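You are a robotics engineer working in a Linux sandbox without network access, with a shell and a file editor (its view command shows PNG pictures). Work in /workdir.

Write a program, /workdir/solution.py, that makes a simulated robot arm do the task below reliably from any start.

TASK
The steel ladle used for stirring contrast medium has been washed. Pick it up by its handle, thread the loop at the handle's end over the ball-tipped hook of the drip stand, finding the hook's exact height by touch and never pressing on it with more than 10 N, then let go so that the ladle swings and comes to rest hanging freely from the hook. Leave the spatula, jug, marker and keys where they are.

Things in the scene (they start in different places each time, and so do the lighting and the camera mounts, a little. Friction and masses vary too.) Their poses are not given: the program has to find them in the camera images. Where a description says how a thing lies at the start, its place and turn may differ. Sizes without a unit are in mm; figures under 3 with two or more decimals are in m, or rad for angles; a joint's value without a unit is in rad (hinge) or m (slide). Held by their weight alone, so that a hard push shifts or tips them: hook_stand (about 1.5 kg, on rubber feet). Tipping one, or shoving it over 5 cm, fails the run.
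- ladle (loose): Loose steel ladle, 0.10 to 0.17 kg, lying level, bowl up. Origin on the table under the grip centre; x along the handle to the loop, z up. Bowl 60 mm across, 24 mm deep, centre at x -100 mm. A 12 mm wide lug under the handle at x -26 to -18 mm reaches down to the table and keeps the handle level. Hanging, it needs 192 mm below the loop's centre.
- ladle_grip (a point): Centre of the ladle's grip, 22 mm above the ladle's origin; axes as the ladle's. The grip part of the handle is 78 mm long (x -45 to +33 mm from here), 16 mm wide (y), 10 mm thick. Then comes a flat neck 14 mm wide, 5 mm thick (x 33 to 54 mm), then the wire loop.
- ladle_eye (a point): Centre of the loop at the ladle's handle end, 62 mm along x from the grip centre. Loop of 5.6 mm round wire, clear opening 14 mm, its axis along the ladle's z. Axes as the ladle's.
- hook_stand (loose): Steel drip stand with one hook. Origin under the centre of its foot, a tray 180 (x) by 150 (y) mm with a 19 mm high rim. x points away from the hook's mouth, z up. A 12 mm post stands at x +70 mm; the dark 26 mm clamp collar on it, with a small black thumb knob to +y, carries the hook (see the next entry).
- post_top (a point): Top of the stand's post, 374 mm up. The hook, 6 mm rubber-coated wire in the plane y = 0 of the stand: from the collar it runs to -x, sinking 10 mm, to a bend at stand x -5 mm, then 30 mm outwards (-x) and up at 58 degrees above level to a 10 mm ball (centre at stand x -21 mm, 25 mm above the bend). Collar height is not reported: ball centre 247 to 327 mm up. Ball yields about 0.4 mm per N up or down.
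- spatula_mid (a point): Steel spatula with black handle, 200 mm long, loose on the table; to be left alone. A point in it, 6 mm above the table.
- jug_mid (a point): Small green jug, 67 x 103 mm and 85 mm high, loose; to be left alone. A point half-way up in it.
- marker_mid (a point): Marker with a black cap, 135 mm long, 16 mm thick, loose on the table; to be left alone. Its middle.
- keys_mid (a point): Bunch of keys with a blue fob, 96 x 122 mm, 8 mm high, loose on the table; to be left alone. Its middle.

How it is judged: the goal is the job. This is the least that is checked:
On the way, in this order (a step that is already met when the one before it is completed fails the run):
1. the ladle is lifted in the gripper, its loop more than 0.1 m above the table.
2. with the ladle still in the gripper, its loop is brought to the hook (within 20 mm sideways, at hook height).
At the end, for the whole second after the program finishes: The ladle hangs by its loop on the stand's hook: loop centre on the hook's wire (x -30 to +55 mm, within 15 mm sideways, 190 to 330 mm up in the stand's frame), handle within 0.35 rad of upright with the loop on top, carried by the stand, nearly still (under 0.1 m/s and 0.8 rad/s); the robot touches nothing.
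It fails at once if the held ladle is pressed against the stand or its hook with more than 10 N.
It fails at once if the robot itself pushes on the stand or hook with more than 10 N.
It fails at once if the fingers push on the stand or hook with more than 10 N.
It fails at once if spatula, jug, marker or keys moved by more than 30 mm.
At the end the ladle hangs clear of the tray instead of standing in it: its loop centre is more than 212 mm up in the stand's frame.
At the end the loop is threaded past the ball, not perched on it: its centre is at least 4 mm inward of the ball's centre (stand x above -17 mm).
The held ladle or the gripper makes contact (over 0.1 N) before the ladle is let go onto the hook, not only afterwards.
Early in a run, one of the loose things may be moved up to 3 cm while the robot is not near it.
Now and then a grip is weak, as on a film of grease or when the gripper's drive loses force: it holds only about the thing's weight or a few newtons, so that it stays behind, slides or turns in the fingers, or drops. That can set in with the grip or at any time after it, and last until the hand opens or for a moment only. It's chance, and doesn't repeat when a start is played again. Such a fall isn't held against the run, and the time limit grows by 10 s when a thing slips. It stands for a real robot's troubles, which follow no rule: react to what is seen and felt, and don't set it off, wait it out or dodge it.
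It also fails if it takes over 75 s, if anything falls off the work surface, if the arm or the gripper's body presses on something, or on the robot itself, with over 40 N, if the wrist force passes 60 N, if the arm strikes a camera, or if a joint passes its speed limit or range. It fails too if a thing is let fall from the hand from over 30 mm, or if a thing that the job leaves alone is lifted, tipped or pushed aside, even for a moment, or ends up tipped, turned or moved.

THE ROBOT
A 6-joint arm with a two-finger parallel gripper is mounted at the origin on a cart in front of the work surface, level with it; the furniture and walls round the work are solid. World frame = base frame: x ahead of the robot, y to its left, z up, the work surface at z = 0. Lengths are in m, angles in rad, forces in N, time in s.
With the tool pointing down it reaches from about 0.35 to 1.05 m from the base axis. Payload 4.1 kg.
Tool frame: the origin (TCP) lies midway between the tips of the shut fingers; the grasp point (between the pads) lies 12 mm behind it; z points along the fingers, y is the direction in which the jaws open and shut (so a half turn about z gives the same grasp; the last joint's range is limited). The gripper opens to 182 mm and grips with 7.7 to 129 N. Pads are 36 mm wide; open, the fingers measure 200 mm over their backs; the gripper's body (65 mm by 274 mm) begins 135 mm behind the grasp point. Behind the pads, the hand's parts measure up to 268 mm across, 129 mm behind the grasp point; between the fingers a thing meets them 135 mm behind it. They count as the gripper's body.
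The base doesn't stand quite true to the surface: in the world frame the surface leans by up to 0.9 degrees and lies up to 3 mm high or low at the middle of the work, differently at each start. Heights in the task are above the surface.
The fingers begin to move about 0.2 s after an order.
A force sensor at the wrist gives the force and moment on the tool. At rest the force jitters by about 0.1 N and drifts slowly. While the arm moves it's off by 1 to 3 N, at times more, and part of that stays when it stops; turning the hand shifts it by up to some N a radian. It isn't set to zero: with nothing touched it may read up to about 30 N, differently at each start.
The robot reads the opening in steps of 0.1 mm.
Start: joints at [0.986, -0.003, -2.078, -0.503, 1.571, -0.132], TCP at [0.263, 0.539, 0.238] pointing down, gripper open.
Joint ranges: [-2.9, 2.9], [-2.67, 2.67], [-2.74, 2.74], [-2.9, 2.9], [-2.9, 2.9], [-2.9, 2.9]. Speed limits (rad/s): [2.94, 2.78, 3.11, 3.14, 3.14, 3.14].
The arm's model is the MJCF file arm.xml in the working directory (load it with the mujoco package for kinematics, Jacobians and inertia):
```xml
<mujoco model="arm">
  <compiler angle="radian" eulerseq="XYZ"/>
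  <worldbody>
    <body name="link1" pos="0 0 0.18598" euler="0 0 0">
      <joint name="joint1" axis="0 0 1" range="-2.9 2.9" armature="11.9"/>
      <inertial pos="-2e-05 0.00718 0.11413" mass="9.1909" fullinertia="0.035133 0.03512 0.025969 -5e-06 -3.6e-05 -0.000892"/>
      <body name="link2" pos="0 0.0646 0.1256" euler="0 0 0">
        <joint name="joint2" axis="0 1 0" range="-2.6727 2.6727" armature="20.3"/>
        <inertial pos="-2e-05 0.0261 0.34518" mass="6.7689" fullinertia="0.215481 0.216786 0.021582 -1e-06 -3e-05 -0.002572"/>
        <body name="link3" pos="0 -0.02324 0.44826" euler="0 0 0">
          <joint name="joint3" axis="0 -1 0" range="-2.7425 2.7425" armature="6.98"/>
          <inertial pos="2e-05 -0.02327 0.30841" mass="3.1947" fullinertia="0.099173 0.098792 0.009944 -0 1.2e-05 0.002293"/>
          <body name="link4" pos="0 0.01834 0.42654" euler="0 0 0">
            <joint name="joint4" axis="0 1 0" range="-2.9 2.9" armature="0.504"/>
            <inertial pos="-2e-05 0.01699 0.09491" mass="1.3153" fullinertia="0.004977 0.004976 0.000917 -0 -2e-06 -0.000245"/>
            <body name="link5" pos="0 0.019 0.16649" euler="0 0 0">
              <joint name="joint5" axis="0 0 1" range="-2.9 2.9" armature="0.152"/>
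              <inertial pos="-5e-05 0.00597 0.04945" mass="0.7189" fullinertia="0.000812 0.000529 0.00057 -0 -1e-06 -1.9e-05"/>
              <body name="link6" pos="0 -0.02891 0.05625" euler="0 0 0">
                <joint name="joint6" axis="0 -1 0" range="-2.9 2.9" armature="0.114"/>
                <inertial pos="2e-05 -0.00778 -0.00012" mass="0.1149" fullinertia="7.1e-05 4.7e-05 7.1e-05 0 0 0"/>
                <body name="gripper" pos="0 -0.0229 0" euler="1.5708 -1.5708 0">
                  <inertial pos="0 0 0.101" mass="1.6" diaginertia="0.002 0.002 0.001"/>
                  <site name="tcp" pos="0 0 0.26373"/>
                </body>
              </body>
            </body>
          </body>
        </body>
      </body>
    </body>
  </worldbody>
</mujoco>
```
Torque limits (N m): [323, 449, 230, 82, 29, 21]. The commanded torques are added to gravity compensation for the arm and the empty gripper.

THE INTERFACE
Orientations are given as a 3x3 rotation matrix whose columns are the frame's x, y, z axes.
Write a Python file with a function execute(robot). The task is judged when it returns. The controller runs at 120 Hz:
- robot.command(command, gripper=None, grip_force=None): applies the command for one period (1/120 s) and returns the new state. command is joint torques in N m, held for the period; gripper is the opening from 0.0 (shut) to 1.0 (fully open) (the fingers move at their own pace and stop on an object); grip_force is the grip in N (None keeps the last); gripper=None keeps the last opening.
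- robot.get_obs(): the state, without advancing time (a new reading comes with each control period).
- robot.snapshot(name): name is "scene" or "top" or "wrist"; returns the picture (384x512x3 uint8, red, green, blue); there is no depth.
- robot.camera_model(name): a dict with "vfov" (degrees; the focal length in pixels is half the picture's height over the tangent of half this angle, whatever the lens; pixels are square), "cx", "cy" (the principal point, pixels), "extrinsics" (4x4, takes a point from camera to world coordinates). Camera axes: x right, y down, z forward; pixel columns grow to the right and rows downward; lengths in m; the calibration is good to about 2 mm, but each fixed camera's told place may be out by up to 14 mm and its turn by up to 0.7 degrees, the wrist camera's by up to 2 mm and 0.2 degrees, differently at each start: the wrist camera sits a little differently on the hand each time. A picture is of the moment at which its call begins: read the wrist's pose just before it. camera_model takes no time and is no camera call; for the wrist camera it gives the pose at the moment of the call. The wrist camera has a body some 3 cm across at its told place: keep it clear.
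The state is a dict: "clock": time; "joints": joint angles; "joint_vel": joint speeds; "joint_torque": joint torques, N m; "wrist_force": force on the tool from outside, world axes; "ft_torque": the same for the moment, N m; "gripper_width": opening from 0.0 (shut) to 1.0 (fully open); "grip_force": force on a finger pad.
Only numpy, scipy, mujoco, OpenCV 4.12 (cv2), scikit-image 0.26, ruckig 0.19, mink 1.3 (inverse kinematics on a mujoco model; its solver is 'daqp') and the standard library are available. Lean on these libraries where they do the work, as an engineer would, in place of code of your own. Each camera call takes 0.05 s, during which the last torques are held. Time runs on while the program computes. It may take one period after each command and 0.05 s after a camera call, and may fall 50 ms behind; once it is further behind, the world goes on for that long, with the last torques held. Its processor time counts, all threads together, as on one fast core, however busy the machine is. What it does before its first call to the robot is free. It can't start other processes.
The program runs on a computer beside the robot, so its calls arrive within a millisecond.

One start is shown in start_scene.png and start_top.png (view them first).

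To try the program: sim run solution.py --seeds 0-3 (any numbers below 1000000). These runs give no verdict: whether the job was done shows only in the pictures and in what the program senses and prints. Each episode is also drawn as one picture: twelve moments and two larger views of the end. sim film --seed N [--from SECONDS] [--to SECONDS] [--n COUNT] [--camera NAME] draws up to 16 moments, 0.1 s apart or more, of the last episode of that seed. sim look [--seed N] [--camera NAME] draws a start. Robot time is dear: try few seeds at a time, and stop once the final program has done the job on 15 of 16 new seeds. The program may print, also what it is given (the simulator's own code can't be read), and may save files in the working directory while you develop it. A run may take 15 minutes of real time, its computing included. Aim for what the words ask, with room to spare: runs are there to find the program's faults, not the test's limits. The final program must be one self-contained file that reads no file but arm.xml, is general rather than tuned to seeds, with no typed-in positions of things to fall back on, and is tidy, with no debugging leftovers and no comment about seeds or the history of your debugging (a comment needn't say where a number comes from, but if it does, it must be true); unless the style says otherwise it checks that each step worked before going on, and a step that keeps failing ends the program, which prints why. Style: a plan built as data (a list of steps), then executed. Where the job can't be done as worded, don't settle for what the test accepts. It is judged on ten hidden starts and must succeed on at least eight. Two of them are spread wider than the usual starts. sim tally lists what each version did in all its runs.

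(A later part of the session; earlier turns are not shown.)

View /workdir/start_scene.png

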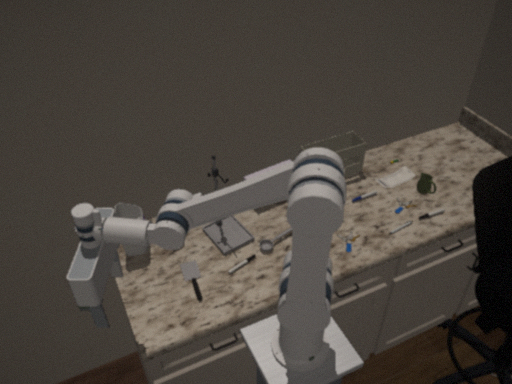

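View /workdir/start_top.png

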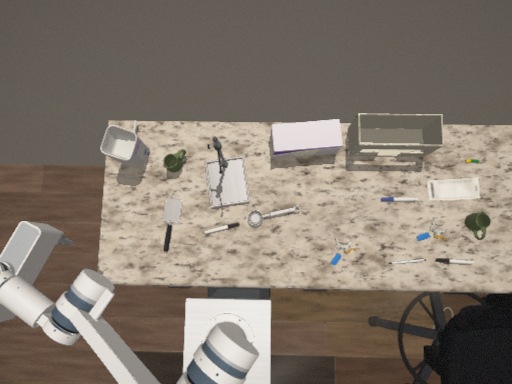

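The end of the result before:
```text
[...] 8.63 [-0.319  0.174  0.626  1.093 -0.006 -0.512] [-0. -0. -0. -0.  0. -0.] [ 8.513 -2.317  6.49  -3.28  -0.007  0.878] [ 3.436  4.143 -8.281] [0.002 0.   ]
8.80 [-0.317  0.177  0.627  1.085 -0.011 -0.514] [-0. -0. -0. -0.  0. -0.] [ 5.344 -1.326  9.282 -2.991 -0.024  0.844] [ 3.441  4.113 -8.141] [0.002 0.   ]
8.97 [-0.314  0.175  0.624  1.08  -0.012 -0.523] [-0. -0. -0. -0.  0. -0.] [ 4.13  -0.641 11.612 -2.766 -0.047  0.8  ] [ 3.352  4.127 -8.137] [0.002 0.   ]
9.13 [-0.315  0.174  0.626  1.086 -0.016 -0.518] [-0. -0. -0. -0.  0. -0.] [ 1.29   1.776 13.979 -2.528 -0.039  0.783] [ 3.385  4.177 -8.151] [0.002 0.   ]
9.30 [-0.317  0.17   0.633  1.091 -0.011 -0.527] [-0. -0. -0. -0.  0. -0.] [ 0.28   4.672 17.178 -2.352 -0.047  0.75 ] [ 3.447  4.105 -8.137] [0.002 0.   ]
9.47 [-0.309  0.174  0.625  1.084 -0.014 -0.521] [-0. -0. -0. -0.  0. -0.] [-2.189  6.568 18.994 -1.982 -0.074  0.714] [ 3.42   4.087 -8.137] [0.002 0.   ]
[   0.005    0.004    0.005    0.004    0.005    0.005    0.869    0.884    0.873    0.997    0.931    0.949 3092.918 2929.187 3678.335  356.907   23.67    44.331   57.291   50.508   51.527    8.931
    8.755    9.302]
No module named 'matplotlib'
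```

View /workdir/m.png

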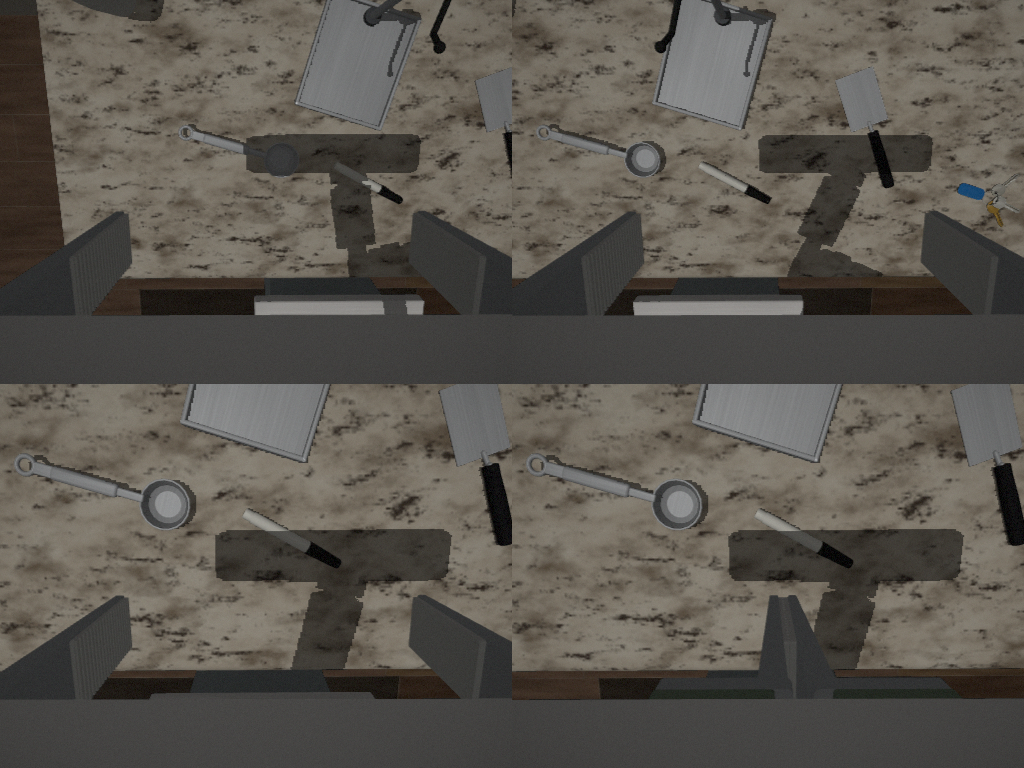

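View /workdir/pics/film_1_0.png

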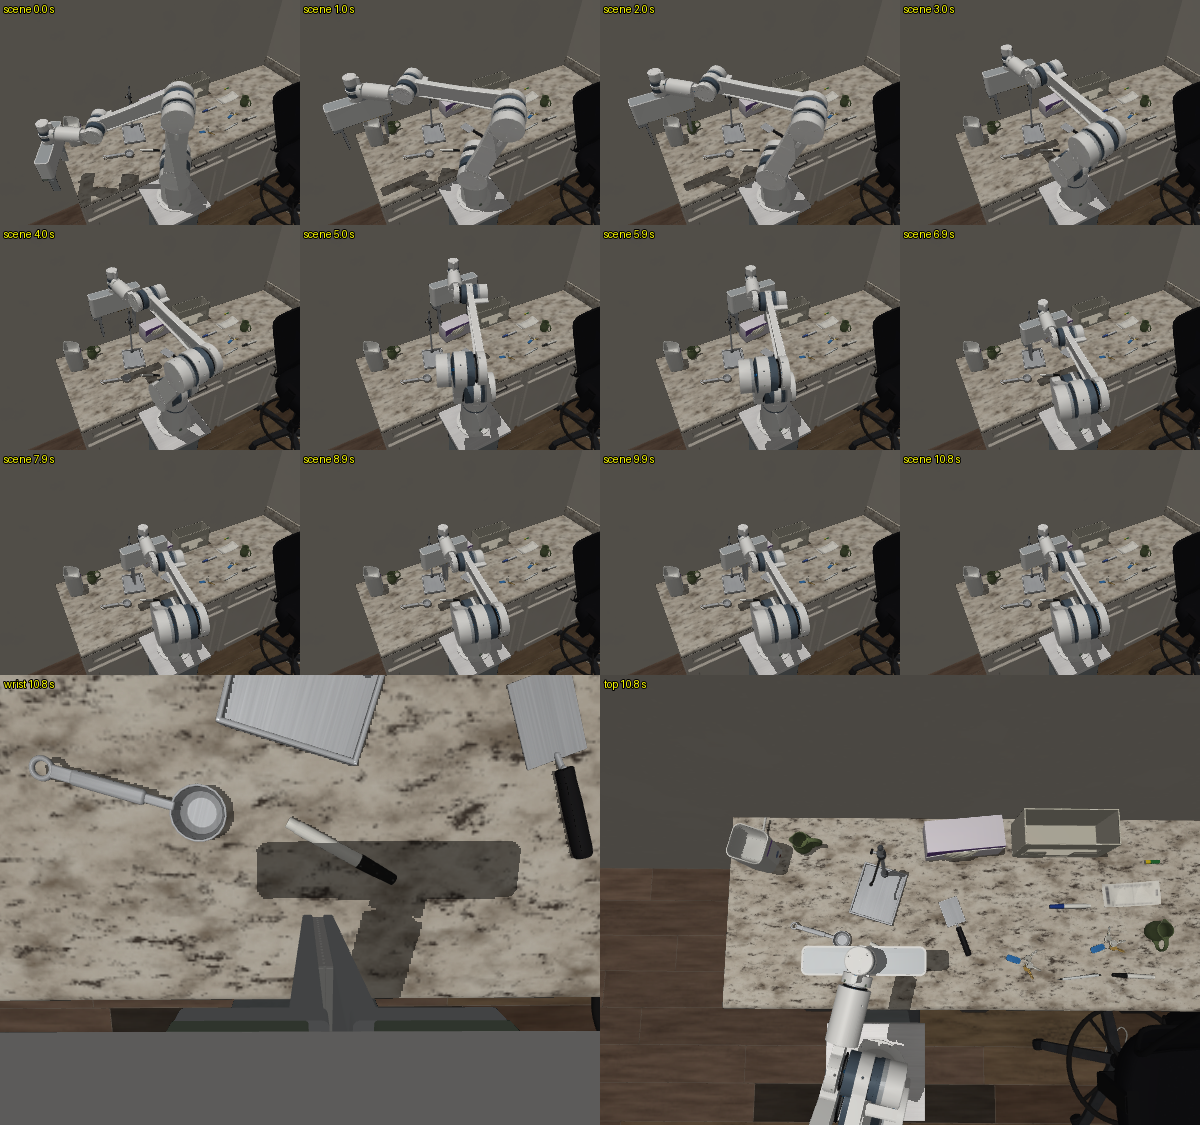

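```bash
cd /workdir; cat > dev/a2.py <<'E'
import pickle,numpy as np,cv2,mujoco
print(mujoco.__version__)
L,S=pickle.load(open('data/p1.pkl','rb'))
np.set_printoptions(precision=3,suppress=True,linewidth=200)
m=mujoco.MjModel.from_xml_path('arm.xml'); d=mujoco.MjData(m)
t=L[:,0];q=L[:,13:19];v=L[:,19:25];u=L[:,25:31]
need=[];G=[]
for i in range(len(L)-1):
    d.qpos[:]=q[i];d.qvel[:]=0;mujoco.mj_forward(m,d);g=d.qfrc_bias.copy()
    d.qvel[:]=(v[i]+v[i+1])/2;mujoco.mj_forward(m,d);r=np.zeros(6);mujoco.mj_mulM(m,d,r,(v[i+1]-v[i])*120);need.append(r+d.qfrc_bias-g);G.append(g)
need=np.array(need);G=np.array(G)
for j in [0,1,2,3,5]:
  k=np.where((abs(v[:-1,j])>.03)&(np.diff(t)<.01))[0];k=k[k>5]
  s=np.sign(v[k,j])
  A=np.c_[s,v[k,j],s*0+1,s*abs(G[k,j]),need[k,j]*0]
  for lag in range(3):
    y=u[k-lag,j]-need[k,j];c=np.linalg.lstsq(A,y,rcond=None)[0];print(j,lag,c,np.std(y-A@c))
  A=np.c_[s,v[k,j],s*0+1,u[k,j],u[k-1,j],u[k-2,j],u[k-3,j]];print(np.linalg.lstsq(A,need[k,j],rcond=None)[0])
print(np.c_[t,u[:,0],v[:,0],u[:,3],v[:,3],u[:,5],v[:,5]][:30])
def ch(im,s):
    f=cv2.GaussianBlur(im.astype(np.float32),(0,0),s)+3
    c=np.log(f[...,2]/f[...,0]);return np.clip((c-np.median(c))*800+60,0,255).astype(np.uint8)
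ims=[ch(S[3][3],.6),ch(S[5][3],.6),ch(S[0][3],.6),ch(cv2.imread('start_top.png')[...,::-1],.6)]
cv2.imwrite('m.png',np.vstack([np.hstack(ims[:2]),np.hstack(ims[2:])]))
cv2.imwrite('m2.png',cv2.resize(S[5][3][50:170,:220,::-1],None,fx=5,fy=5,interpolation=cv2.INTER_NEAREST)*2)
E
python dev/a2.py
```

View /workdir/m.png

View /workdir/m2.png

```text
3.10.0
0 0 [29.896 35.04  -0.021  0.     0.   ] 1.88046878760686
0 1 [29.638 36.396  0.111  0.     0.   ] 2.3756070904064646
0 2 [29.396 37.726  0.257  0.     0.   ] 2.4998977274857634
[-29.33  -32.346   0.189   1.86   -0.529  -0.361   0.   ]
1 0 [ 10.959  30.492 -10.959   0.068   0.   ] 3.682345152477733
1 1 [ 10.793  34.622 -10.793   0.047   0.   ] 4.720606574475699
1 2 [ 10.637  38.725 -10.637   0.024   0.   ] 4.621786790026703
[-11.157 -24.597  11.157   2.213  -0.71   -0.393  -0.146]
2 0 [23.484 16.555 -0.103 -0.147  0.   ] 1.4030418722927631
2 1 [19.277 17.419  0.008 -0.016  0.   ] 1.8363754886703736
2 2 [14.126 18.312  0.129  0.144  0.   ] 1.7915763142805432
[-18.701 -14.896   0.1     2.263  -0.946  -0.552   0.215]
3 0 [-4.384  2.314 -0.016  1.563  0.   ] 0.16159024285215828
3 1 [ 4.323  2.349 -0.005  0.222  0.   ] 0.21341856316091307
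3 2 [13.519  2.382  0.006 -1.194  0.   ] 0.22456621743003694
[-5.508 -2.212  0.005  2.006 -1.094 -0.401  0.448]
5 0 [    1.188     0.505     0.    12692.027     0.   ] 0.02468244449016821
5 1 [   1.184    0.522    0.001 2694.481    0.   ] 0.024437138086577236
5 2 [     1.178      0.54       0.001 -10727.064      0.   ] 0.03185651220972158
[-1.116 -0.472  0.     1.287 -0.403 -0.02   0.075]
[[  0.1    -1.7     0.001   0.105  -0.001   0.063   0.001]
 [  0.108  -1.599  -0.001   0.207   0.      0.156  -0.   ]
 [  0.117  -3.087  -0.      0.24    0.001   0.263   0.001]
 [  0.125  -4.022  -0.001   0.528  -0.001   0.402  -0.   ]
 [  0.133  -5.545  -0.002   0.694  -0.001   0.564  -0.001]
 [  0.142  -8.501  -0.      0.961   0.      0.741   0.001]
 [  0.15  -11.184  -0.      1.394  -0.001   0.949   0.002]
 [  0.158 -14.401   0.      1.698   0.001   1.19    0.002]
 [  0.167 -17.486  -0.      2.397   0.001   1.472   0.   ]
 [  0.175 -21.075  -0.      3.141  -0.001   1.786  -0.001]
 [  0.183 -24.83   -0.001   4.095  -0.      1.903   0.039]
 [  0.192 -29.627  -0.      5.189  -0.      1.994   0.086]
 [  0.2   -35.639   0.001   6.369   0.001   2.06    0.138]
 [  0.208 -39.689  -0.001   6.948   0.025   2.11    0.194]
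 [  0.217 -42.806  -0.005   7.442   0.054   2.166   0.249]
 [  0.225 -43.304  -0.014   7.773   0.09    2.214   0.305]
 [  0.233 -44.551  -0.021   7.959   0.129   2.246   0.363]
 [  0.242 -44.276  -0.031   8.097   0.168   2.276   0.421]
 [  0.25  -44.037  -0.039   8.228   0.21    2.291   0.482]
 [  0.258 -44.136  -0.048   8.126   0.255   2.315   0.54 ]
 [  0.267 -45.306  -0.054   8.297   0.292   2.355   0.594]
 [  0.275 -44.484  -0.063   8.276   0.333   2.364   0.653]
 [  0.283 -43.505  -0.072   8.297   0.373   2.377   0.711]
 [  0.292 -43.018  -0.08    8.357   0.409   2.399   0.766]
 [  0.3   -42.769  -0.087   8.308   0.448   2.432   0.818]
 [  0.308 -44.267  -0.091   8.42    0.481   2.428   0.876]
 [  0.317 -44.232  -0.098   8.362   0.517   2.439   0.929]
 [  0.325 -42.274  -0.107   8.276   0.551   2.457   0.981]
 [  0.333 -42.95   -0.112   8.41    0.581   2.462   1.033]
 [  0.342 -42.154  -0.119   8.34    0.614   2.485   1.081]]
```

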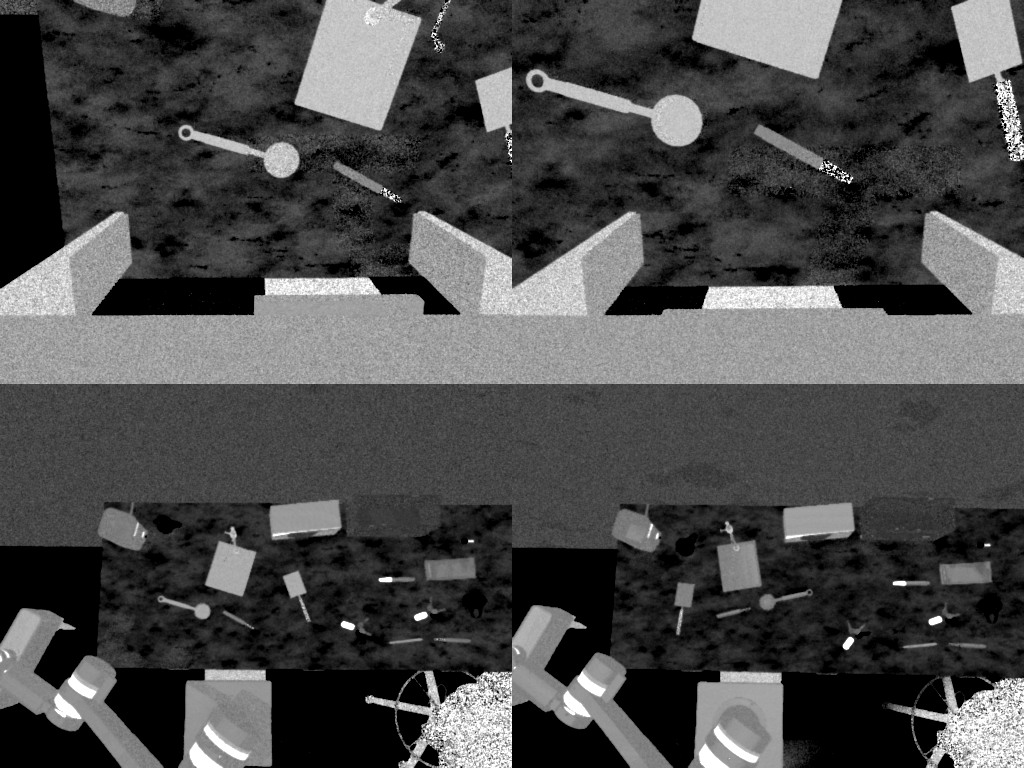

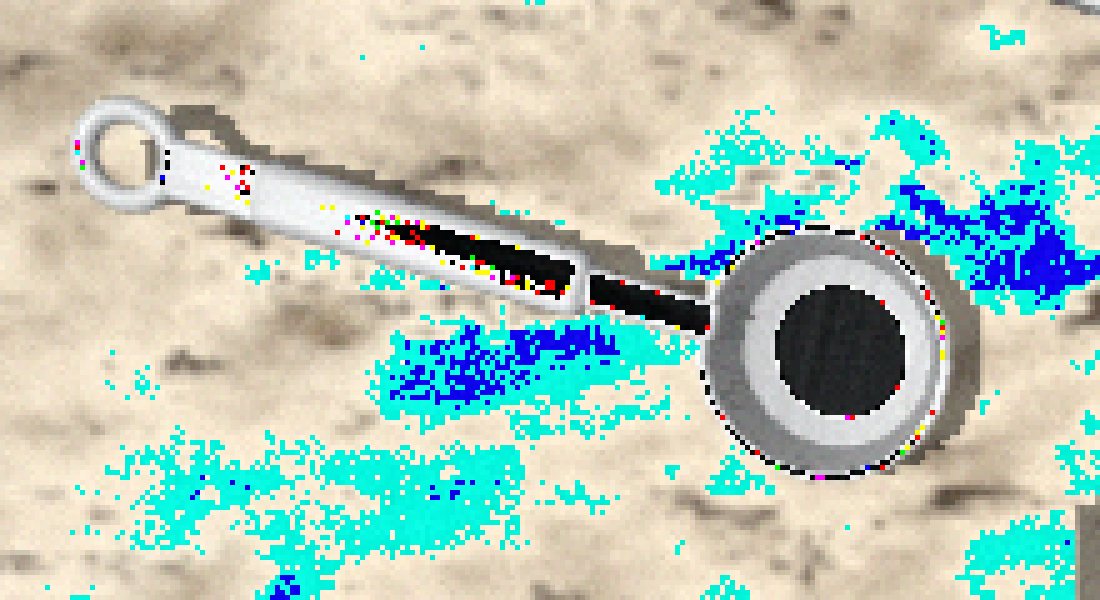

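```bash
cd /workdir; for s in $(seq 6 29); do sim look --seed $s --camera top >/dev/null; done; cat > dev/a3.py <<'E'
import pickle,numpy as np,cv2,mujoco
L,S=pickle.load(open('data/p1.pkl','rb'))
m=mujoco.MjModel.from_xml_path('arm.xml'); d=mujoco.MjData(m)
def pr(c,P,k=1):
    E=np.linalg.inv(c['extrinsics']);p=P@E[:3,:3].T+E[:3,3];f=192/np.tan(np.radians(c['vfov']/2))
    return (p[...,:2]/p[...,2:]*f+[c['cx'],c['cy']])*k,f/p[...,2]*k
out=[]
for n,c,q,im in S[:2]:
    d.qpos[:]=q;mujoco.mj_forward(m,d)
    im=cv2.resize(im[...,::-1],None,fx=3,fy=3,interpolation=cv2.INTER_CUBIC)
    P=np.vstack([d.xpos,d.site_xpos]);u,s=pr(c,P,3);print(n,s)
    for i in range(len(u)):
        cv2.circle(im,tuple(u[i].astype(int)),3,(0,0,255),-1);cv2.circle(im,tuple(u[i].astype(int)),int(s[i]*.05),(0,255,0),1);cv2.putText(im,str(i),tuple(u[i].astype(int)),0,.7,(0,255,255),2)
    cv2.imwrite(f'm_{n}.png',im)
c=S[0][1]
def bp(u,v,z=0):
    f=192/np.tan(np.radians(c['vfov']/2));E=c['extrinsics'];r=E[:3,:3]@[(u-c['cx'])/f,(v-c['cy'])/f,1];return E[:3,3]+r*(z-E[2,3])/r[2]
for u in [(104,119),(97,284),(500,122),(500,286),(232,185),(305,150),(395,150),(120,160)]:print(u,bp(*u))
im=[cv2.imread(f'pics/look_{i}.png')[90:310,80:400] for i in range(8,32)]
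cv2.imwrite('m.png',np.vstack([np.hstack(im[i:i+4]) for i in range(0,24,4)]))
E
ls pics; python dev/a3.py
```

View /workdir/m.png

View /workdir/m_scene.png

View /workdir/m_top.png

```text
film_1_0.png
look_1.png
look_10.png
look_11.png
look_12.png
look_13.png
look_14.png
look_15.png
look_16.png
look_17.png
look_18.png
look_19.png
look_2.png
look_20.png
look_21.png
look_22.png
look_23.png
look_24.png
look_25.png
look_26.png
look_27.png
look_28.png
look_29.png
look_3.png
look_30.png
look_31.png
look_4.png
look_5.png
look_6.png
look_7.png
look_8.png
look_9.png
top [ 809.88982899  925.7234417  1030.65507806 1667.17304851 1260.12906595
 1245.59171472 1204.04372731 1177.08510154  935.78591215]
scene [ 882.86086403  953.82804526 1042.6855877  1302.90615125 1139.38177456
 1136.62700571 1115.03278213 1102.2817647   974.00691584]
(104, 119) [0.84723532 0.50250132 0.        ]
(97, 284) [0.203553   0.50057126 0.        ]
(500, 122) [ 0.82674626 -1.0685329   0.        ]
(500, 286) [ 0.19268717 -1.01508865  0.        ]
(232, 185) [ 0.57933057 -0.00875947  0.        ]
(305, 150) [ 0.71719162 -0.29557751  0.        ]
(395, 150) [ 0.71554253 -0.64858515  0.        ]
(120, 160) [0.68040971 0.43205908 0.        ]
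```

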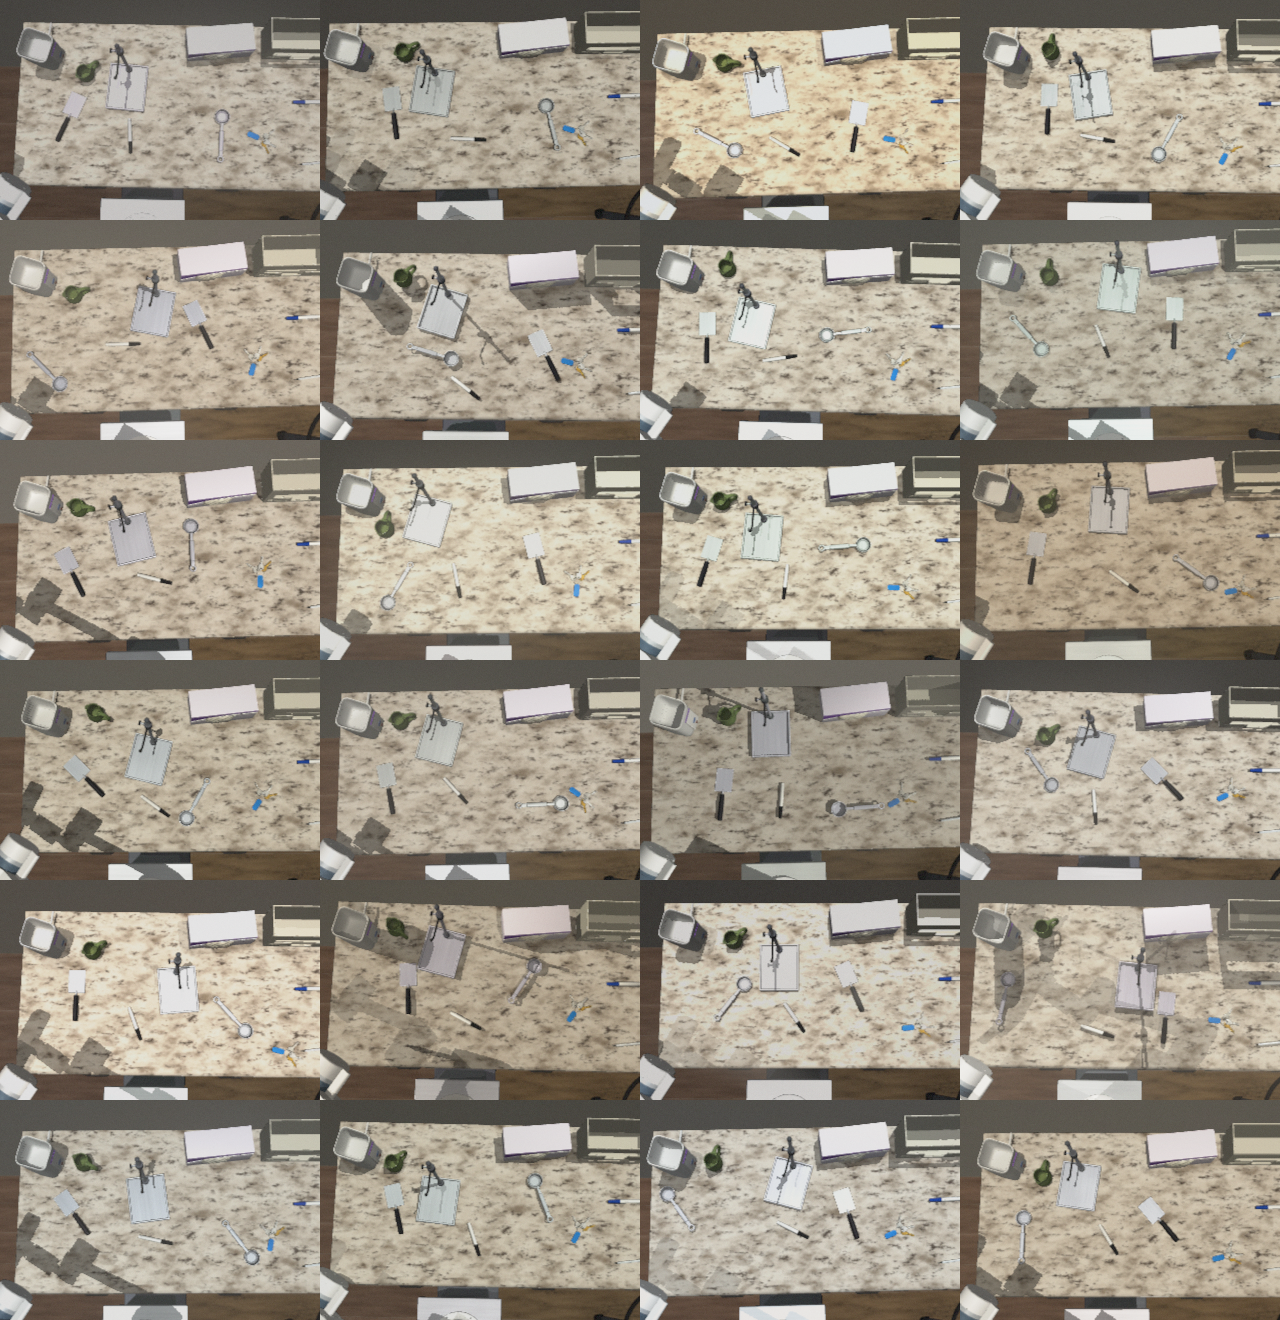

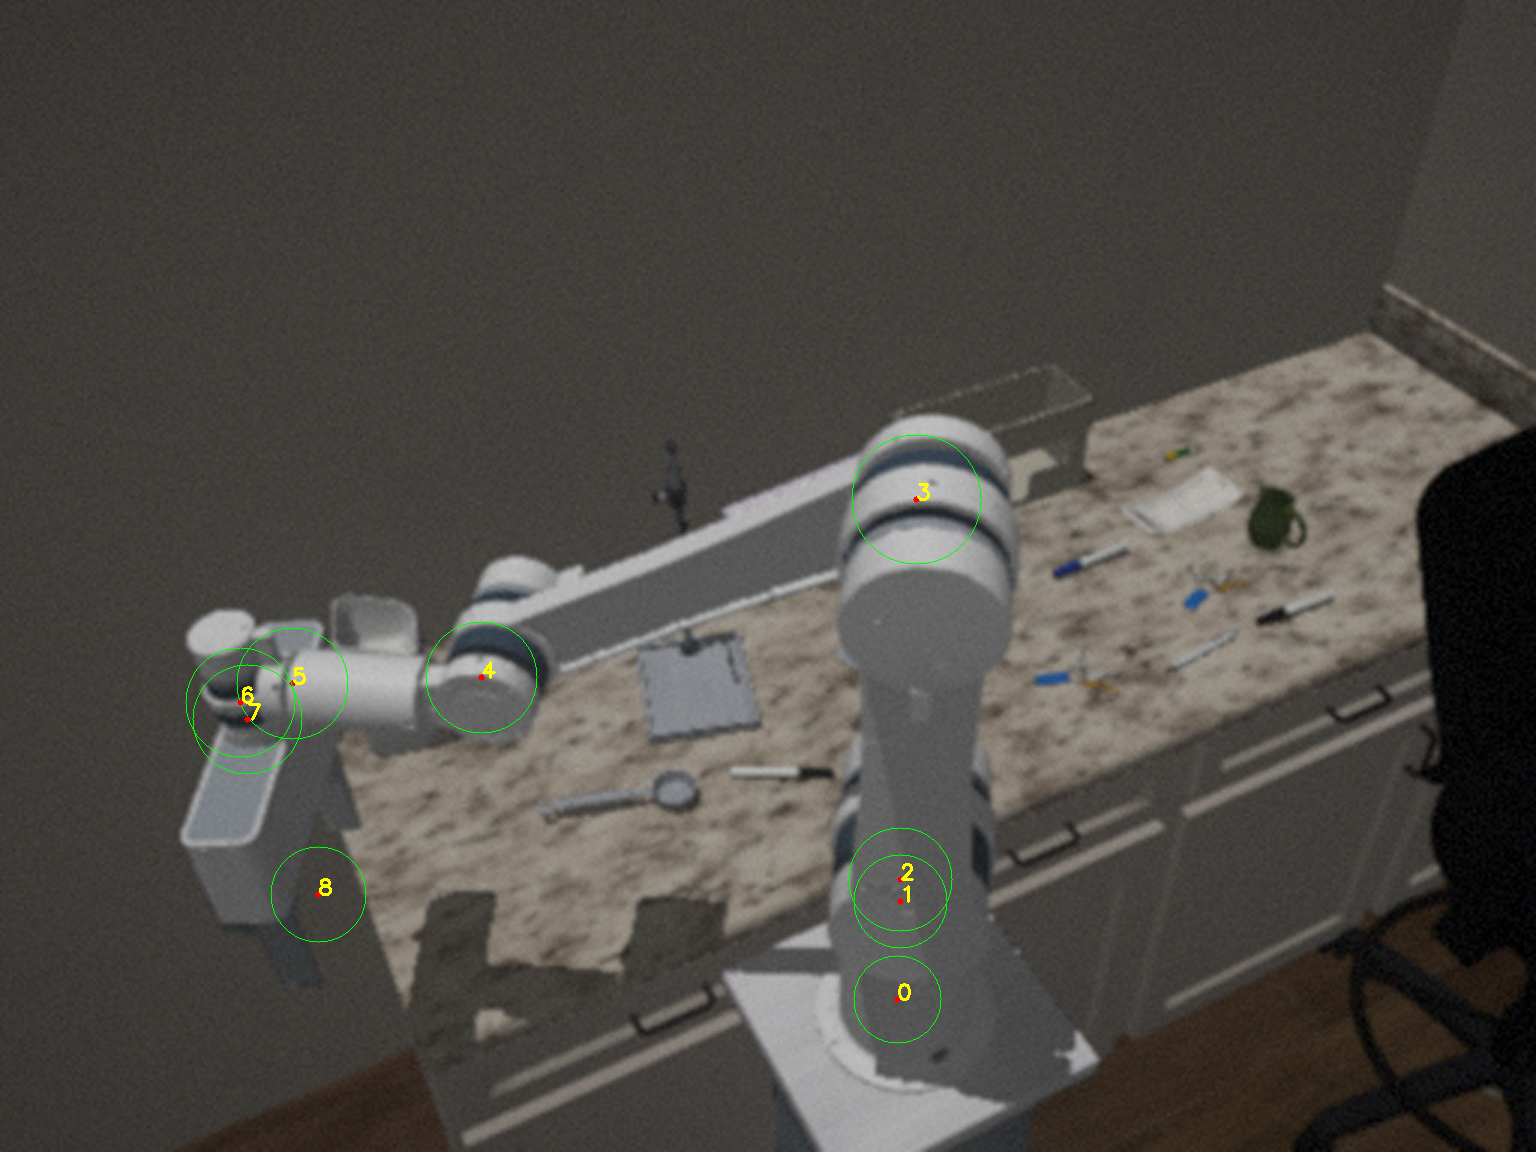

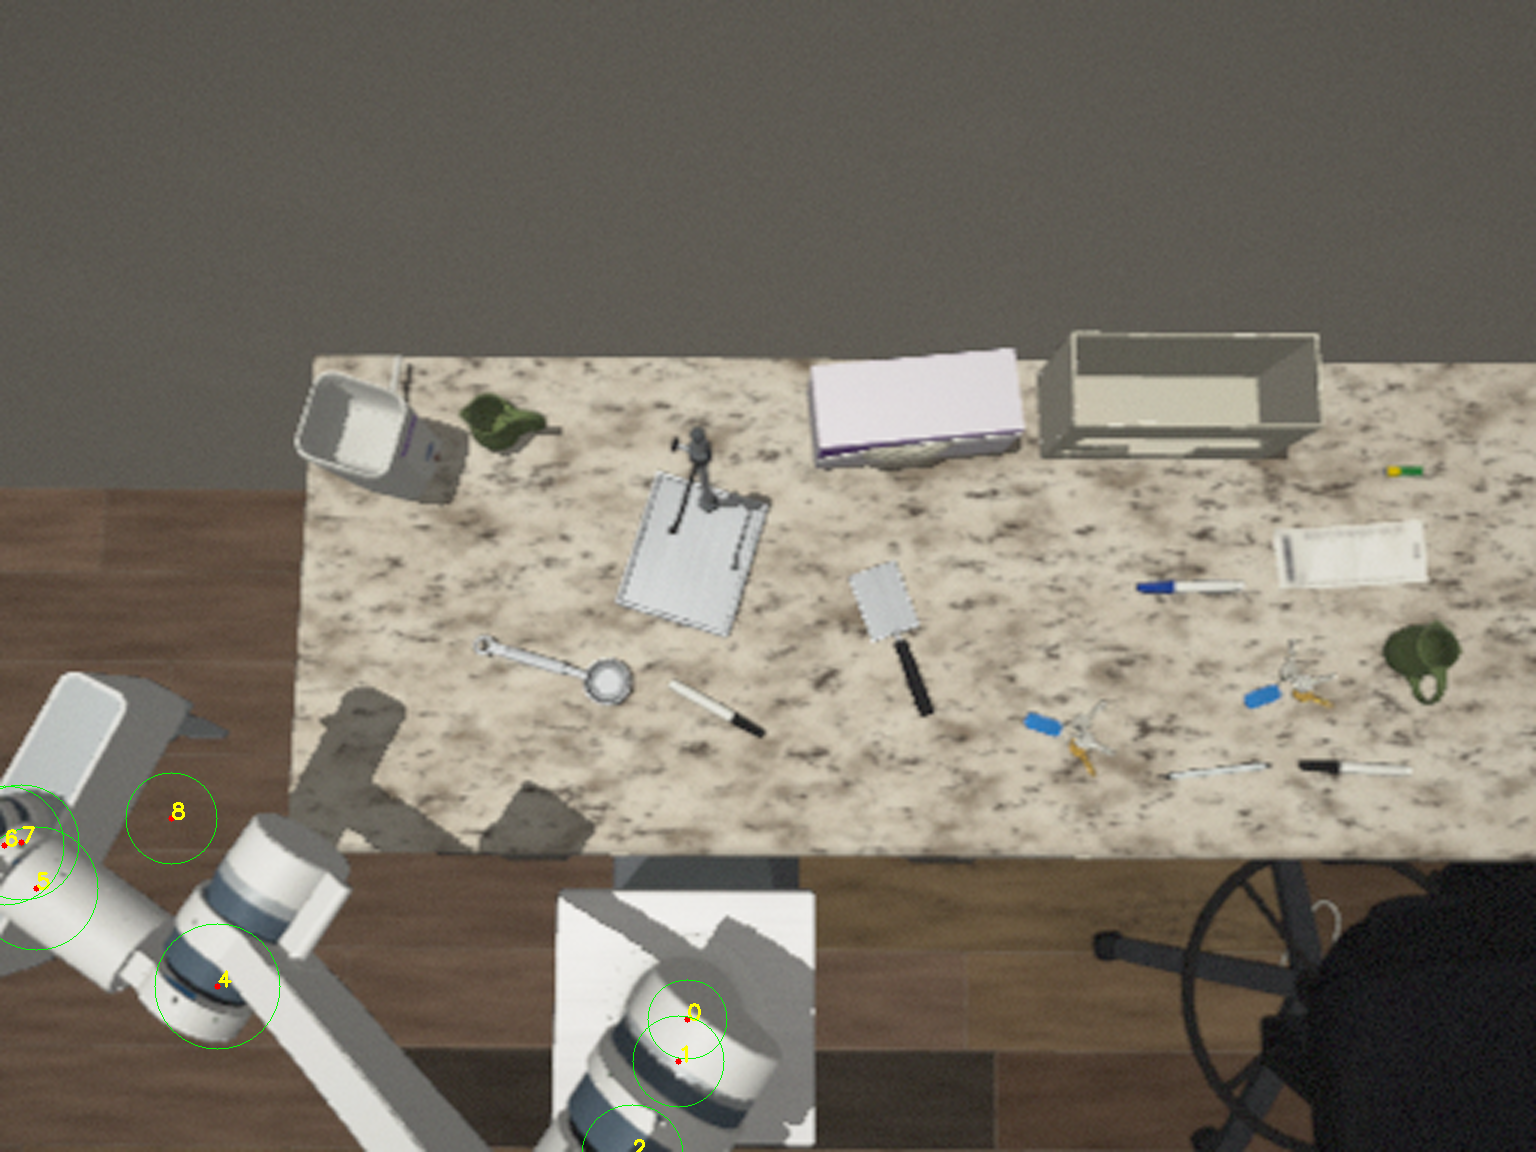

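```bash
cd /workdir; mkdir -p src; cat > src/a_head.py <<'E'
"""Hang the ladle by its loop on the hook of the drip stand.

The overhead camera gives rough places. The wrist camera then fits the outlines of the stand,
the hook and the ladle. The ladle's neck feels for the top of the ball, the loop is threaded
down to the hook's bend and seated by force, and the fingers open. PLAN lists the steps.

Poses are 4x4 matrices; units are m, rad, N and s. The ladle's frame is that of its grip centre.
"""
from collections import Counter
from dataclasses import dataclass
from itertools import product
from typing import Callable

import cv2
import mink
import mujoco
import numpy as np
import ruckig
from scipy.interpolate import CubicSpline
from scipy.ndimage import map_coordinates
from scipy.optimize import least_squares
from scipy.spatial.transform import Rotation

cv2.setNumThreads(1)

DT = 1 / 120
X, Y, Z = np.eye(3)

# Gripper, in the tool frame.
FULL_OPENING = 0.182
PAD_CENTRE = np.array([0, 0, -0.012])
PAD_HALF_WIDTH = 0.018

# Ladle.
GRIP_HEIGHT = 0.022
GRIP_WIDTH = 0.016
EYE = np.array([0.062, 0, 0])
NECK_TOP = np.array([0.044, 0, 0.0025])
BOWL = np.array([-0.100, 0, 0])
LOOP_RADIUS, LOOP_WIRE = 0.0098, 0.0028

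# Stand. The hook's frame has the stand's axes and its origin at the ball's centre.
TRAY_HALF = np.array([0.090, 0.075])
TRAY_RIM = 0.019
POST_X, POST_TOP = 0.070, 0.374
BALL_X, BALL_RADIUS, BALL_HEIGHTS = -0.021, 0.005, (0.247, 0.327)
BEND = np.array([0.016, 0, -0.025])
HOOK_ROOT = np.array([0.078, 0, -0.015])
HOOK_WIRE = 0.003
HOOK_YIELD = 0.0004


class StepFailed(Exception):
    """A step's check did not hold."""


class GripLost(StepFailed):
    """The ladle stayed behind, shifted in the fingers or fell."""


# ---------------------------------------------------------------- geometry

def pose(position=(0, 0, 0), rotvec=(0, 0, 0)):
    T = np.eye(4)
    T[:3, :3] = Rotation.from_rotvec(np.array(rotvec, float)).as_matrix()
    T[:3, 3] = position
    return T


def inverse(T):
    return np.linalg.inv(T)


def apply(T, points):
    return np.asarray(points) @ T[:3, :3].T + T[:3, 3]


def unit(v):
    return v / np.linalg.norm(v, axis=-1, keepdims=True)


def rotvec_of(T):
    return Rotation.from_matrix(T[:3, :3]).as_rotvec()


def yaw_of(T):
    return np.arctan2(T[1, 0], T[0, 0])


def straight(start, goal, count=6):
    """Poses along the straight line from start to goal, start left out."""
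    turn = rotvec_of(inverse(start) @ goal)
    shift = goal[:3, 3] - start[:3, 3]
    return [pose(s * shift) @ start @ pose(rotvec=s * turn) for s in np.linspace(0, 1, count + 1)[1:]]


TOOL_DOWN = pose(rotvec=np.pi * X)

E
cat > src/b_kin.py <<'E'

# ---------------------------------------------------------------- kinematics and path planning

# Capsules (end, end, radius) that enclose the links.
LINK_CAPSULES = {
    "link1": [((0, 0, -0.18), (0, 0, 0.12), 0.085), ((0, -0.07, 0.126), (0, 0.08, 0.126), 0.09)],
    "link2": [((0, 0.04, 0), (0, 0.04, 0.448), 0.06)],
    "link3": [((0, -0.05, 0), (0, 0.05, 0), 0.075), ((0, -0.025, 0), (0, -0.025, 0.427), 0.045)],
    "link4": [((0, -0.10, 0), (0, 0.01, 0), 0.06), ((0, 0.019, 0), (0, 0.019, 0.166), 0.04)],
    "link5": [((0, -0.03, 0.056), (0, 0.045, 0.056), 0.04)],
}
# The working space: up to the wall, and preferably not low over the strip along it.
WALL_X = 0.83
WALL_STRIP_X, WALL_STRIP_HEIGHT = 0.68, 0.19
LOOSE_THINGS_HEIGHT = 0.085
JOINT_RESERVE = 0.06
SENSING_RANGE = 0.05
PATH_CLEARANCE = 0.025
# The wrist has two branches. Only the folded one can point the tool forwards close to the base.
STRETCHED, FOLDED = 1, -1
BRANCH_POSTURE = {STRETCHED: (0.0, -2.0, -0.43, np.pi / 2), FOLDED: (0.2, -1.5, 2.3, -np.pi / 2)}


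class Kinematics:
    """The arm's model, with coarse shapes for itself, the held ladle and the surroundings."""

    def __init__(self, camera_in_tool):
        self.model = self._build(camera_in_tool)
        self.data = mujoco.MjData(self.model)
        self.configuration = mink.Configuration(self.model)
        self.task = mink.FrameTask("tcp", "site", position_cost=1.0, orientation_cost=0.3)
        self.limit = self.model.jnt_range[:, 1] - JOINT_RESERVE
        self.random = np.random.default_rng(0)

    @staticmethod
    def _build(camera_in_tool):
        spec = mujoco.MjSpec.from_file("arm.xml")
        kind = mujoco.mjtGeom
        groups = {}

        def add(group, body, **shape):
            names = groups.setdefault(group, [])
            names.append(f"{group}.{len(names)}")
            body.add_geom(name=names[-1], contype=0, conaffinity=0, mass=0, **shape)

        def capsule(group, body, a, b, radius):
            add(group, body, type=kind.mjGEOM_CAPSULE, fromto=[*a, *b], size=[radius, 0, 0])

        def box(group, body, centre, half):
            add(group, body, type=kind.mjGEOM_BOX, pos=centre, size=half)

        for link, capsules in LINK_CAPSULES.items():
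            for shape in capsules:
                capsule(link, spec.body(link), *shape)
        tool = spec.body("gripper").add_body(pos=spec.site("tcp").pos)
        box("hand", tool, (0, 0, -0.203), (0.0325, 0.137, 0.062))
        add("hand", tool, type=kind.mjGEOM_SPHERE, pos=camera_in_tool, size=[0.022, 0, 0])
        box("fingers", tool, (0, 0, -0.07), (PAD_HALF_WIDTH, 0.1, 0.07))
        ladle = spec.worldbody.add_body(name="ladle", mocap=True)
        capsule("ladle", ladle, BOWL, EYE, 0.013)
        add("ladle", ladle, type=kind.mjGEOM_SPHERE, pos=BOWL, size=[0.032, 0, 0])
        stand = spec.worldbody.add_body(name="stand", mocap=True, pos=[0, 0, -1])
        capsule("stand", stand, (POST_X, 0, 0), (POST_X, 0, POST_TOP - 0.01), 0.025)
        box("stand", stand, (0.022, 0, 0.277), (0.05, 0.008, 0.058))
        box("wall", spec.worldbody, (WALL_X + 1, 0, 0), (1, 2, 2))
        box("strip", spec.worldbody, (WALL_STRIP_X + 1, 0, 0), (1, 2, WALL_STRIP_HEIGHT))
        box("things", spec.worldbody, (0, 0, LOOSE_THINGS_HEIGHT - 1), (2, 2, 1))
        far_end = ["hand", "fingers", "ladle"]
        pairs = [*product(["link1", "link2"], ["link4", "link5", *far_end]),
                 *product(["link3"], ["link5", *far_end]),
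                 *product(["stand", "wall", "strip", "things"], ["link3", "link4", "link5", *far_end])]
        for first, second in pairs:
            for a, b in product(groups[first], groups[second]):
                spec.add_pair(geomname1=a, geomname2=b, margin=SENSING_RANGE)
        return spec.compile()

    def place(self, body, T):
        index = self.model.body(body).mocapid[0]
        self.data.mocap_pos[index] = T[:3, 3]
        mujoco.mju_mat2Quat(self.data.mocap_quat[index], T[:3, :3].ravel())

    def forward(self, q):
        self.data.qpos[:] = q
        mujoco.mj_kinematics(self.model, self.data)
        T = np.eye(4)
        T[:3, :3] = self.data.site_xmat[0].reshape(3, 3)
        T[:3, 3] = self.data.site_xpos[0]
        return T

    def torque(self, q, velocity, acceleration):
        """Inverse dynamics without gravity, which the robot compensates by itself."""
        self.model.opt.gravity[:] = 0
        self.forward(q)
        self.data.qvel[:] = velocity
        self.data.qacc[:] = acceleration
        mujoco.mj_comPos(self.model, self.data)
        mujoco.mj_comVel(self.model, self.data)
        torque = np.zeros(6)
        mujoco.mj_rne(self.model, self.data, 1, torque)
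        return torque + self.model.dof_armature * acceleration

    def _converge(self, T, q):
        self.task.set_target(mink.SE3.from_matrix(T))
        for _ in range(40):
            self.configuration.update(q)
            if np.abs(self.task.compute_error(self.configuration)).max() < 2e-6:
                return q
            step = mink.solve_ik(self.configuration, [self.task], 1.0, "daqp", damping=1e-6, limits=[])
            q = q + step * min(1, 0.4 / np.abs(step).max())
        return None

    def solve(self, T, branch):
        """Joint angles for tool pose T on one branch of the wrist, or None."""
        q = np.array([np.arctan2(T[1, 3], T[0, 3]), *BRANCH_POSTURE[branch], 0])
        q[5] = yaw_of(inverse(self.forward(q)) @ T)
        q = self._converge(T, q)
        if q is None:
            return None
        q = (q + np.pi) % (2 * np.pi) - np.pi
        return q if q[2] < 0 < q[4] * branch and (np.abs(q) < self.limit).all() else None

    def trace(self, q, poses):
        """Joint angles from q onwards through the tool poses, or None if they leave the reach."""
        path = [q]
        for T in poses:
            q = self._converge(T, q)
            if q is None or (np.abs(q) > self.limit).any():
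                return None
            path.append(q)
        return np.array(path)

    def clearances(self, path, opening, held=None, ignore=()):
        """Smallest gap at each set of joint angles. held is the ladle's pose in the tool frame."""
        model, data = self.model, self.data
        model.geom("fingers.0").size[1] = min(opening / 2 + 0.025, 0.1)
        ignore = (*ignore, "ladle") if held is None else ignore
        counts = np.array([model.geom(i).name.split(".")[0] not in ignore for i in range(model.ngeom)])
        gaps = []
        for q in path:
            if held is not None:
                self.place("ladle", self.forward(q) @ held)
            data.qpos[:] = q
            mujoco.mj_kinematics(model, data)
            mujoco.mj_collision(model, data)
            gaps.append(data.contact.dist[counts[data.contact.geom].all(axis=1)].min(initial=SENSING_RANGE))
        return np.array(gaps)

    def route(self, start, goal, opening, held=None):
        """A free, short joint path: a Bezier curve whose two inner points are found by random search.

        The tool is kept near the straight line, so that a held ladle stays low and over the table.
        """
        s = np.linspace(0, 1, 31)[:, None]
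        line = start + s * (goal - start)
        bulge = np.hstack([3 * s * (1 - s) ** 2, 3 * s ** 2 * (1 - s)])
        ends = self.clearances([start, goal], opening, held).clip(max=PATH_CLEARANCE + 0.015)
        wanted = np.minimum(PATH_CLEARANCE + 0.015, np.minimum(ends[0] + 0.3 * s, ends[1] + 0.3 * (1 - s))).ravel()
        a, b = self.forward(start)[:3, 3], self.forward(goal)[:3, 3]
        chord = a + s * (b - a)

        def rate(offsets):
            path = line + bulge @ offsets
            lack = (wanted - self.clearances(path, opening, held)).clip(0)
            lack += (np.abs(path) - self.limit).clip(0).sum(axis=1)
            cost = 30 * lack.sum() + np.linalg.norm(np.diff(path, axis=0), axis=1).sum()
            if held is not None:
                tool = np.array([self.forward(q)[:3, 3] for q in path[::3]])
                cost += 10 * np.linalg.norm(tool - chord[::3], axis=1).max()
            return cost, lack.max(), offsets

        best = rate(np.zeros((2, 6)))
        if best[1] > 0 or held is not None:
            for attempt in range(1200):
                if attempt >= 150 and best[1] < 0.01:
                    break
                nudge = self.random.normal(size=(2, 6)) * (self.random.random(6) < 0.5)
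                nudge[1] = nudge[0] if self.random.random() < 0.5 else nudge[1]
                best = min(best, rate(best[2] + nudge * self.random.choice([0.05, 0.15, 0.5])), key=lambda r: r[0])
        if best[1] > 0.015:
            raise StepFailed("no free path for the arm")
        return line + bulge @ best[2]

E
cat > dev/t1.py <<'E'
exec(open('src/a_head.py').read()+open('src/b_kin.py').read())
import time
np.set_printoptions(precision=3,suppress=True,linewidth=200)
K=Kinematics([.0815,-.0095,-.244])
print(K.model.body_mass)
def held(al): return inverse(pose([-.027,0,0])@pose(rotvec=al*Y)@TOOL_DOWN@pose(-PAD_CENTRE))
def at(hook,eye,phi,h): return hook@pose(eye,-phi*Y)@pose(-EYE)@inverse(h)
for sx,sy,yaw,hz in [(.5,0,0,.247),(.55,0,0,.247),(.52,.15,-.5,.247),(.52,-.15,.5,.247),(.52,-.15,-.5,.327),(.7,0,0,.327)]:
  st=pose([sx,sy,0],yaw*Z);K.place('stand',st);hook=st@pose([BALL_X,0,hz])
  for al in (0,15,30):
    h=held(np.radians(al));o=[]
    for phi in (40,83):
      t=time.time();q=K.solve(at(hook,BEND,np.radians(phi),h),FOLDED);t=time.time()-t
      o.append(None if q is None else (q,K.clearances([q],.016,None,('things','strip','fingers'))))
    print(sx,sy,yaw,al,o,round(t,4))
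# loop clearance
th=np.linspace(0,2*np.pi,72);ring=np.c_[np.cos(th),np.sin(th),0*th]*LOOP_RADIUS
w=np.vstack([np.linspace([0,0,0],BEND,60),np.linspace(BEND,HOOK_ROOT,120)]);r=np.r_[.005,np.full(179,.003)]
def clr(e,phi): return (np.linalg.norm(apply(pose(e,-np.radians(phi)*Y),ring)[:,None]-w,axis=2)-r).min()-LOOP_WIRE
for phi in (32,40,50,60,70,80,85):
  print(phi,[round(1e3*clr(e,phi),1) for e in [0*BEND,.3*BEND,.6*BEND,.8*BEND,.9*BEND,BEND,BEND+[0,0,.002],BEND+[.001,0,.001],BEND+[.003,0,.001],BEND+[.003,0,0],BEND+[.003,0,-.002],BEND+[.003,0,-.004]]])
E
python dev/t1.py
```

```text
[0.    9.191 6.769 3.195 1.315 0.719 0.115 1.6   0.    0.    0.   ]
0.5 0 0 0 [None, None] 0.0006
0.5 0 0 15 [None, None] 0.0004
0.5 0 0 30 [None, None] 0.0004
0.55 0 0 0 [None, None] 0.0005
0.55 0 0 15 [None, None] 0.0004
0.55 0 0 30 [None, None] 0.0003
0.52 0.15 -0.5 0 [(array([ 0.576,  0.538, -1.565,  2.23 , -0.97 , -2.184]), array([0.05])), None] 0.0005
0.52 0.15 -0.5 15 [(array([ 0.436,  0.582, -1.442,  2.419, -1.224, -2.253]), array([0.05])), (array([ 0.643,  0.53 , -1.793,  1.591, -0.567, -2.454]), array([0.05]))] 0.0004
0.52 0.15 -0.5 30 [(array([ 0.303,  0.683, -1.294,  2.614, -1.446, -2.347]), array([0.015])), (array([ 0.554,  0.557, -1.651,  1.924, -0.804, -2.328]), array([0.05]))] 0.0004
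0.52 -0.15 0.5 0 [(array([-0.974,  0.646, -1.563,  2.422, -2.265,  1.697]), array([0.04])), None] 0.0007
0.52 -0.15 0.5 15 [(array([-0.81 ,  0.629, -1.45 ,  2.514, -1.991,  1.857]), array([0.022])), (array([-1.049,  0.879, -1.607,  2.172, -2.757,  1.63 ]), array([0.05]))] 0.0005
0.52 -0.15 0.5 30 [(array([-0.646,  0.695, -1.301,  2.644, -1.73 ,  2.001]), array([0.002])), (array([-0.948,  0.738, -1.584,  2.23 , -2.486,  1.772]), array([0.05]))] 0.0005
0.52 -0.15 -0.5 0 [None, None] 0.0005
0.52 -0.15 -0.5 15 [None, None] 0.0004
0.52 -0.15 -0.5 30 [None, None] 0.0004
0.7 0 0 0 [None, None] 0.0005
0.7 0 0 15 [None, None] 0.0004
0.7 0 0 30 [None, None] 0.0003
32 [np.float64(2.0), np.float64(4.0), np.float64(4.0), np.float64(3.5), np.float64(0.7), np.float64(-2.0), np.float64(-0.0), np.float64(-1.2), np.float64(-1.5), np.float64(-2.5), np.float64(-4.4), np.float64(-5.1)]
40 [np.float64(2.0), np.float64(3.9), np.float64(3.9), np.float64(3.9), np.float64(1.9), np.float64(-0.8), np.float64(1.2), np.float64(0.1), np.float64(-0.3), np.float64(-1.2), np.float64(-3.2), np.float64(-5.2)]
50 [np.float64(2.0), np.float64(3.3), np.float64(3.6), np.float64(3.6), np.float64(3.3), np.float64(0.6), np.float64(2.6), np.float64(1.4), np.float64(1.1), np.float64(0.1), np.float64(-1.8), np.float64(-3.8)]
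60 [np.float64(2.0), np.float64(2.0), np.float64(2.9), np.float64(2.9), np.float64(2.9), np.float64(1.8), np.float64(2.3), np.float64(2.6), np.float64(1.9), np.float64(1.3), np.float64(-0.7), np.float64(-2.6)]
70 [np.float64(2.0), np.float64(0.5), np.float64(2.0), np.float64(2.0), np.float64(2.0), np.float64(2.0), np.float64(2.2), np.float64(2.7), np.float64(2.4), np.float64(2.3), np.float64(0.3), np.float64(-1.7)]
80 [np.float64(0.8), np.float64(-1.0), np.float64(0.8), np.float64(0.8), np.float64(0.8), np.float64(0.8), np.float64(1.9), np.float64(2.2), np.float64(2.9), np.float64(3.0), np.float64(1.0), np.float64(-1.0)]
85 [np.float64(0.2), np.float64(-1.7), np.float64(0.2), np.float64(0.2), np.float64(0.2), np.float64(0.2), np.float64(1.3), np.float64(1.6), np.float64(3.2), np.float64(2.7), np.float64(1.3), np.float64(-0.7)]
```

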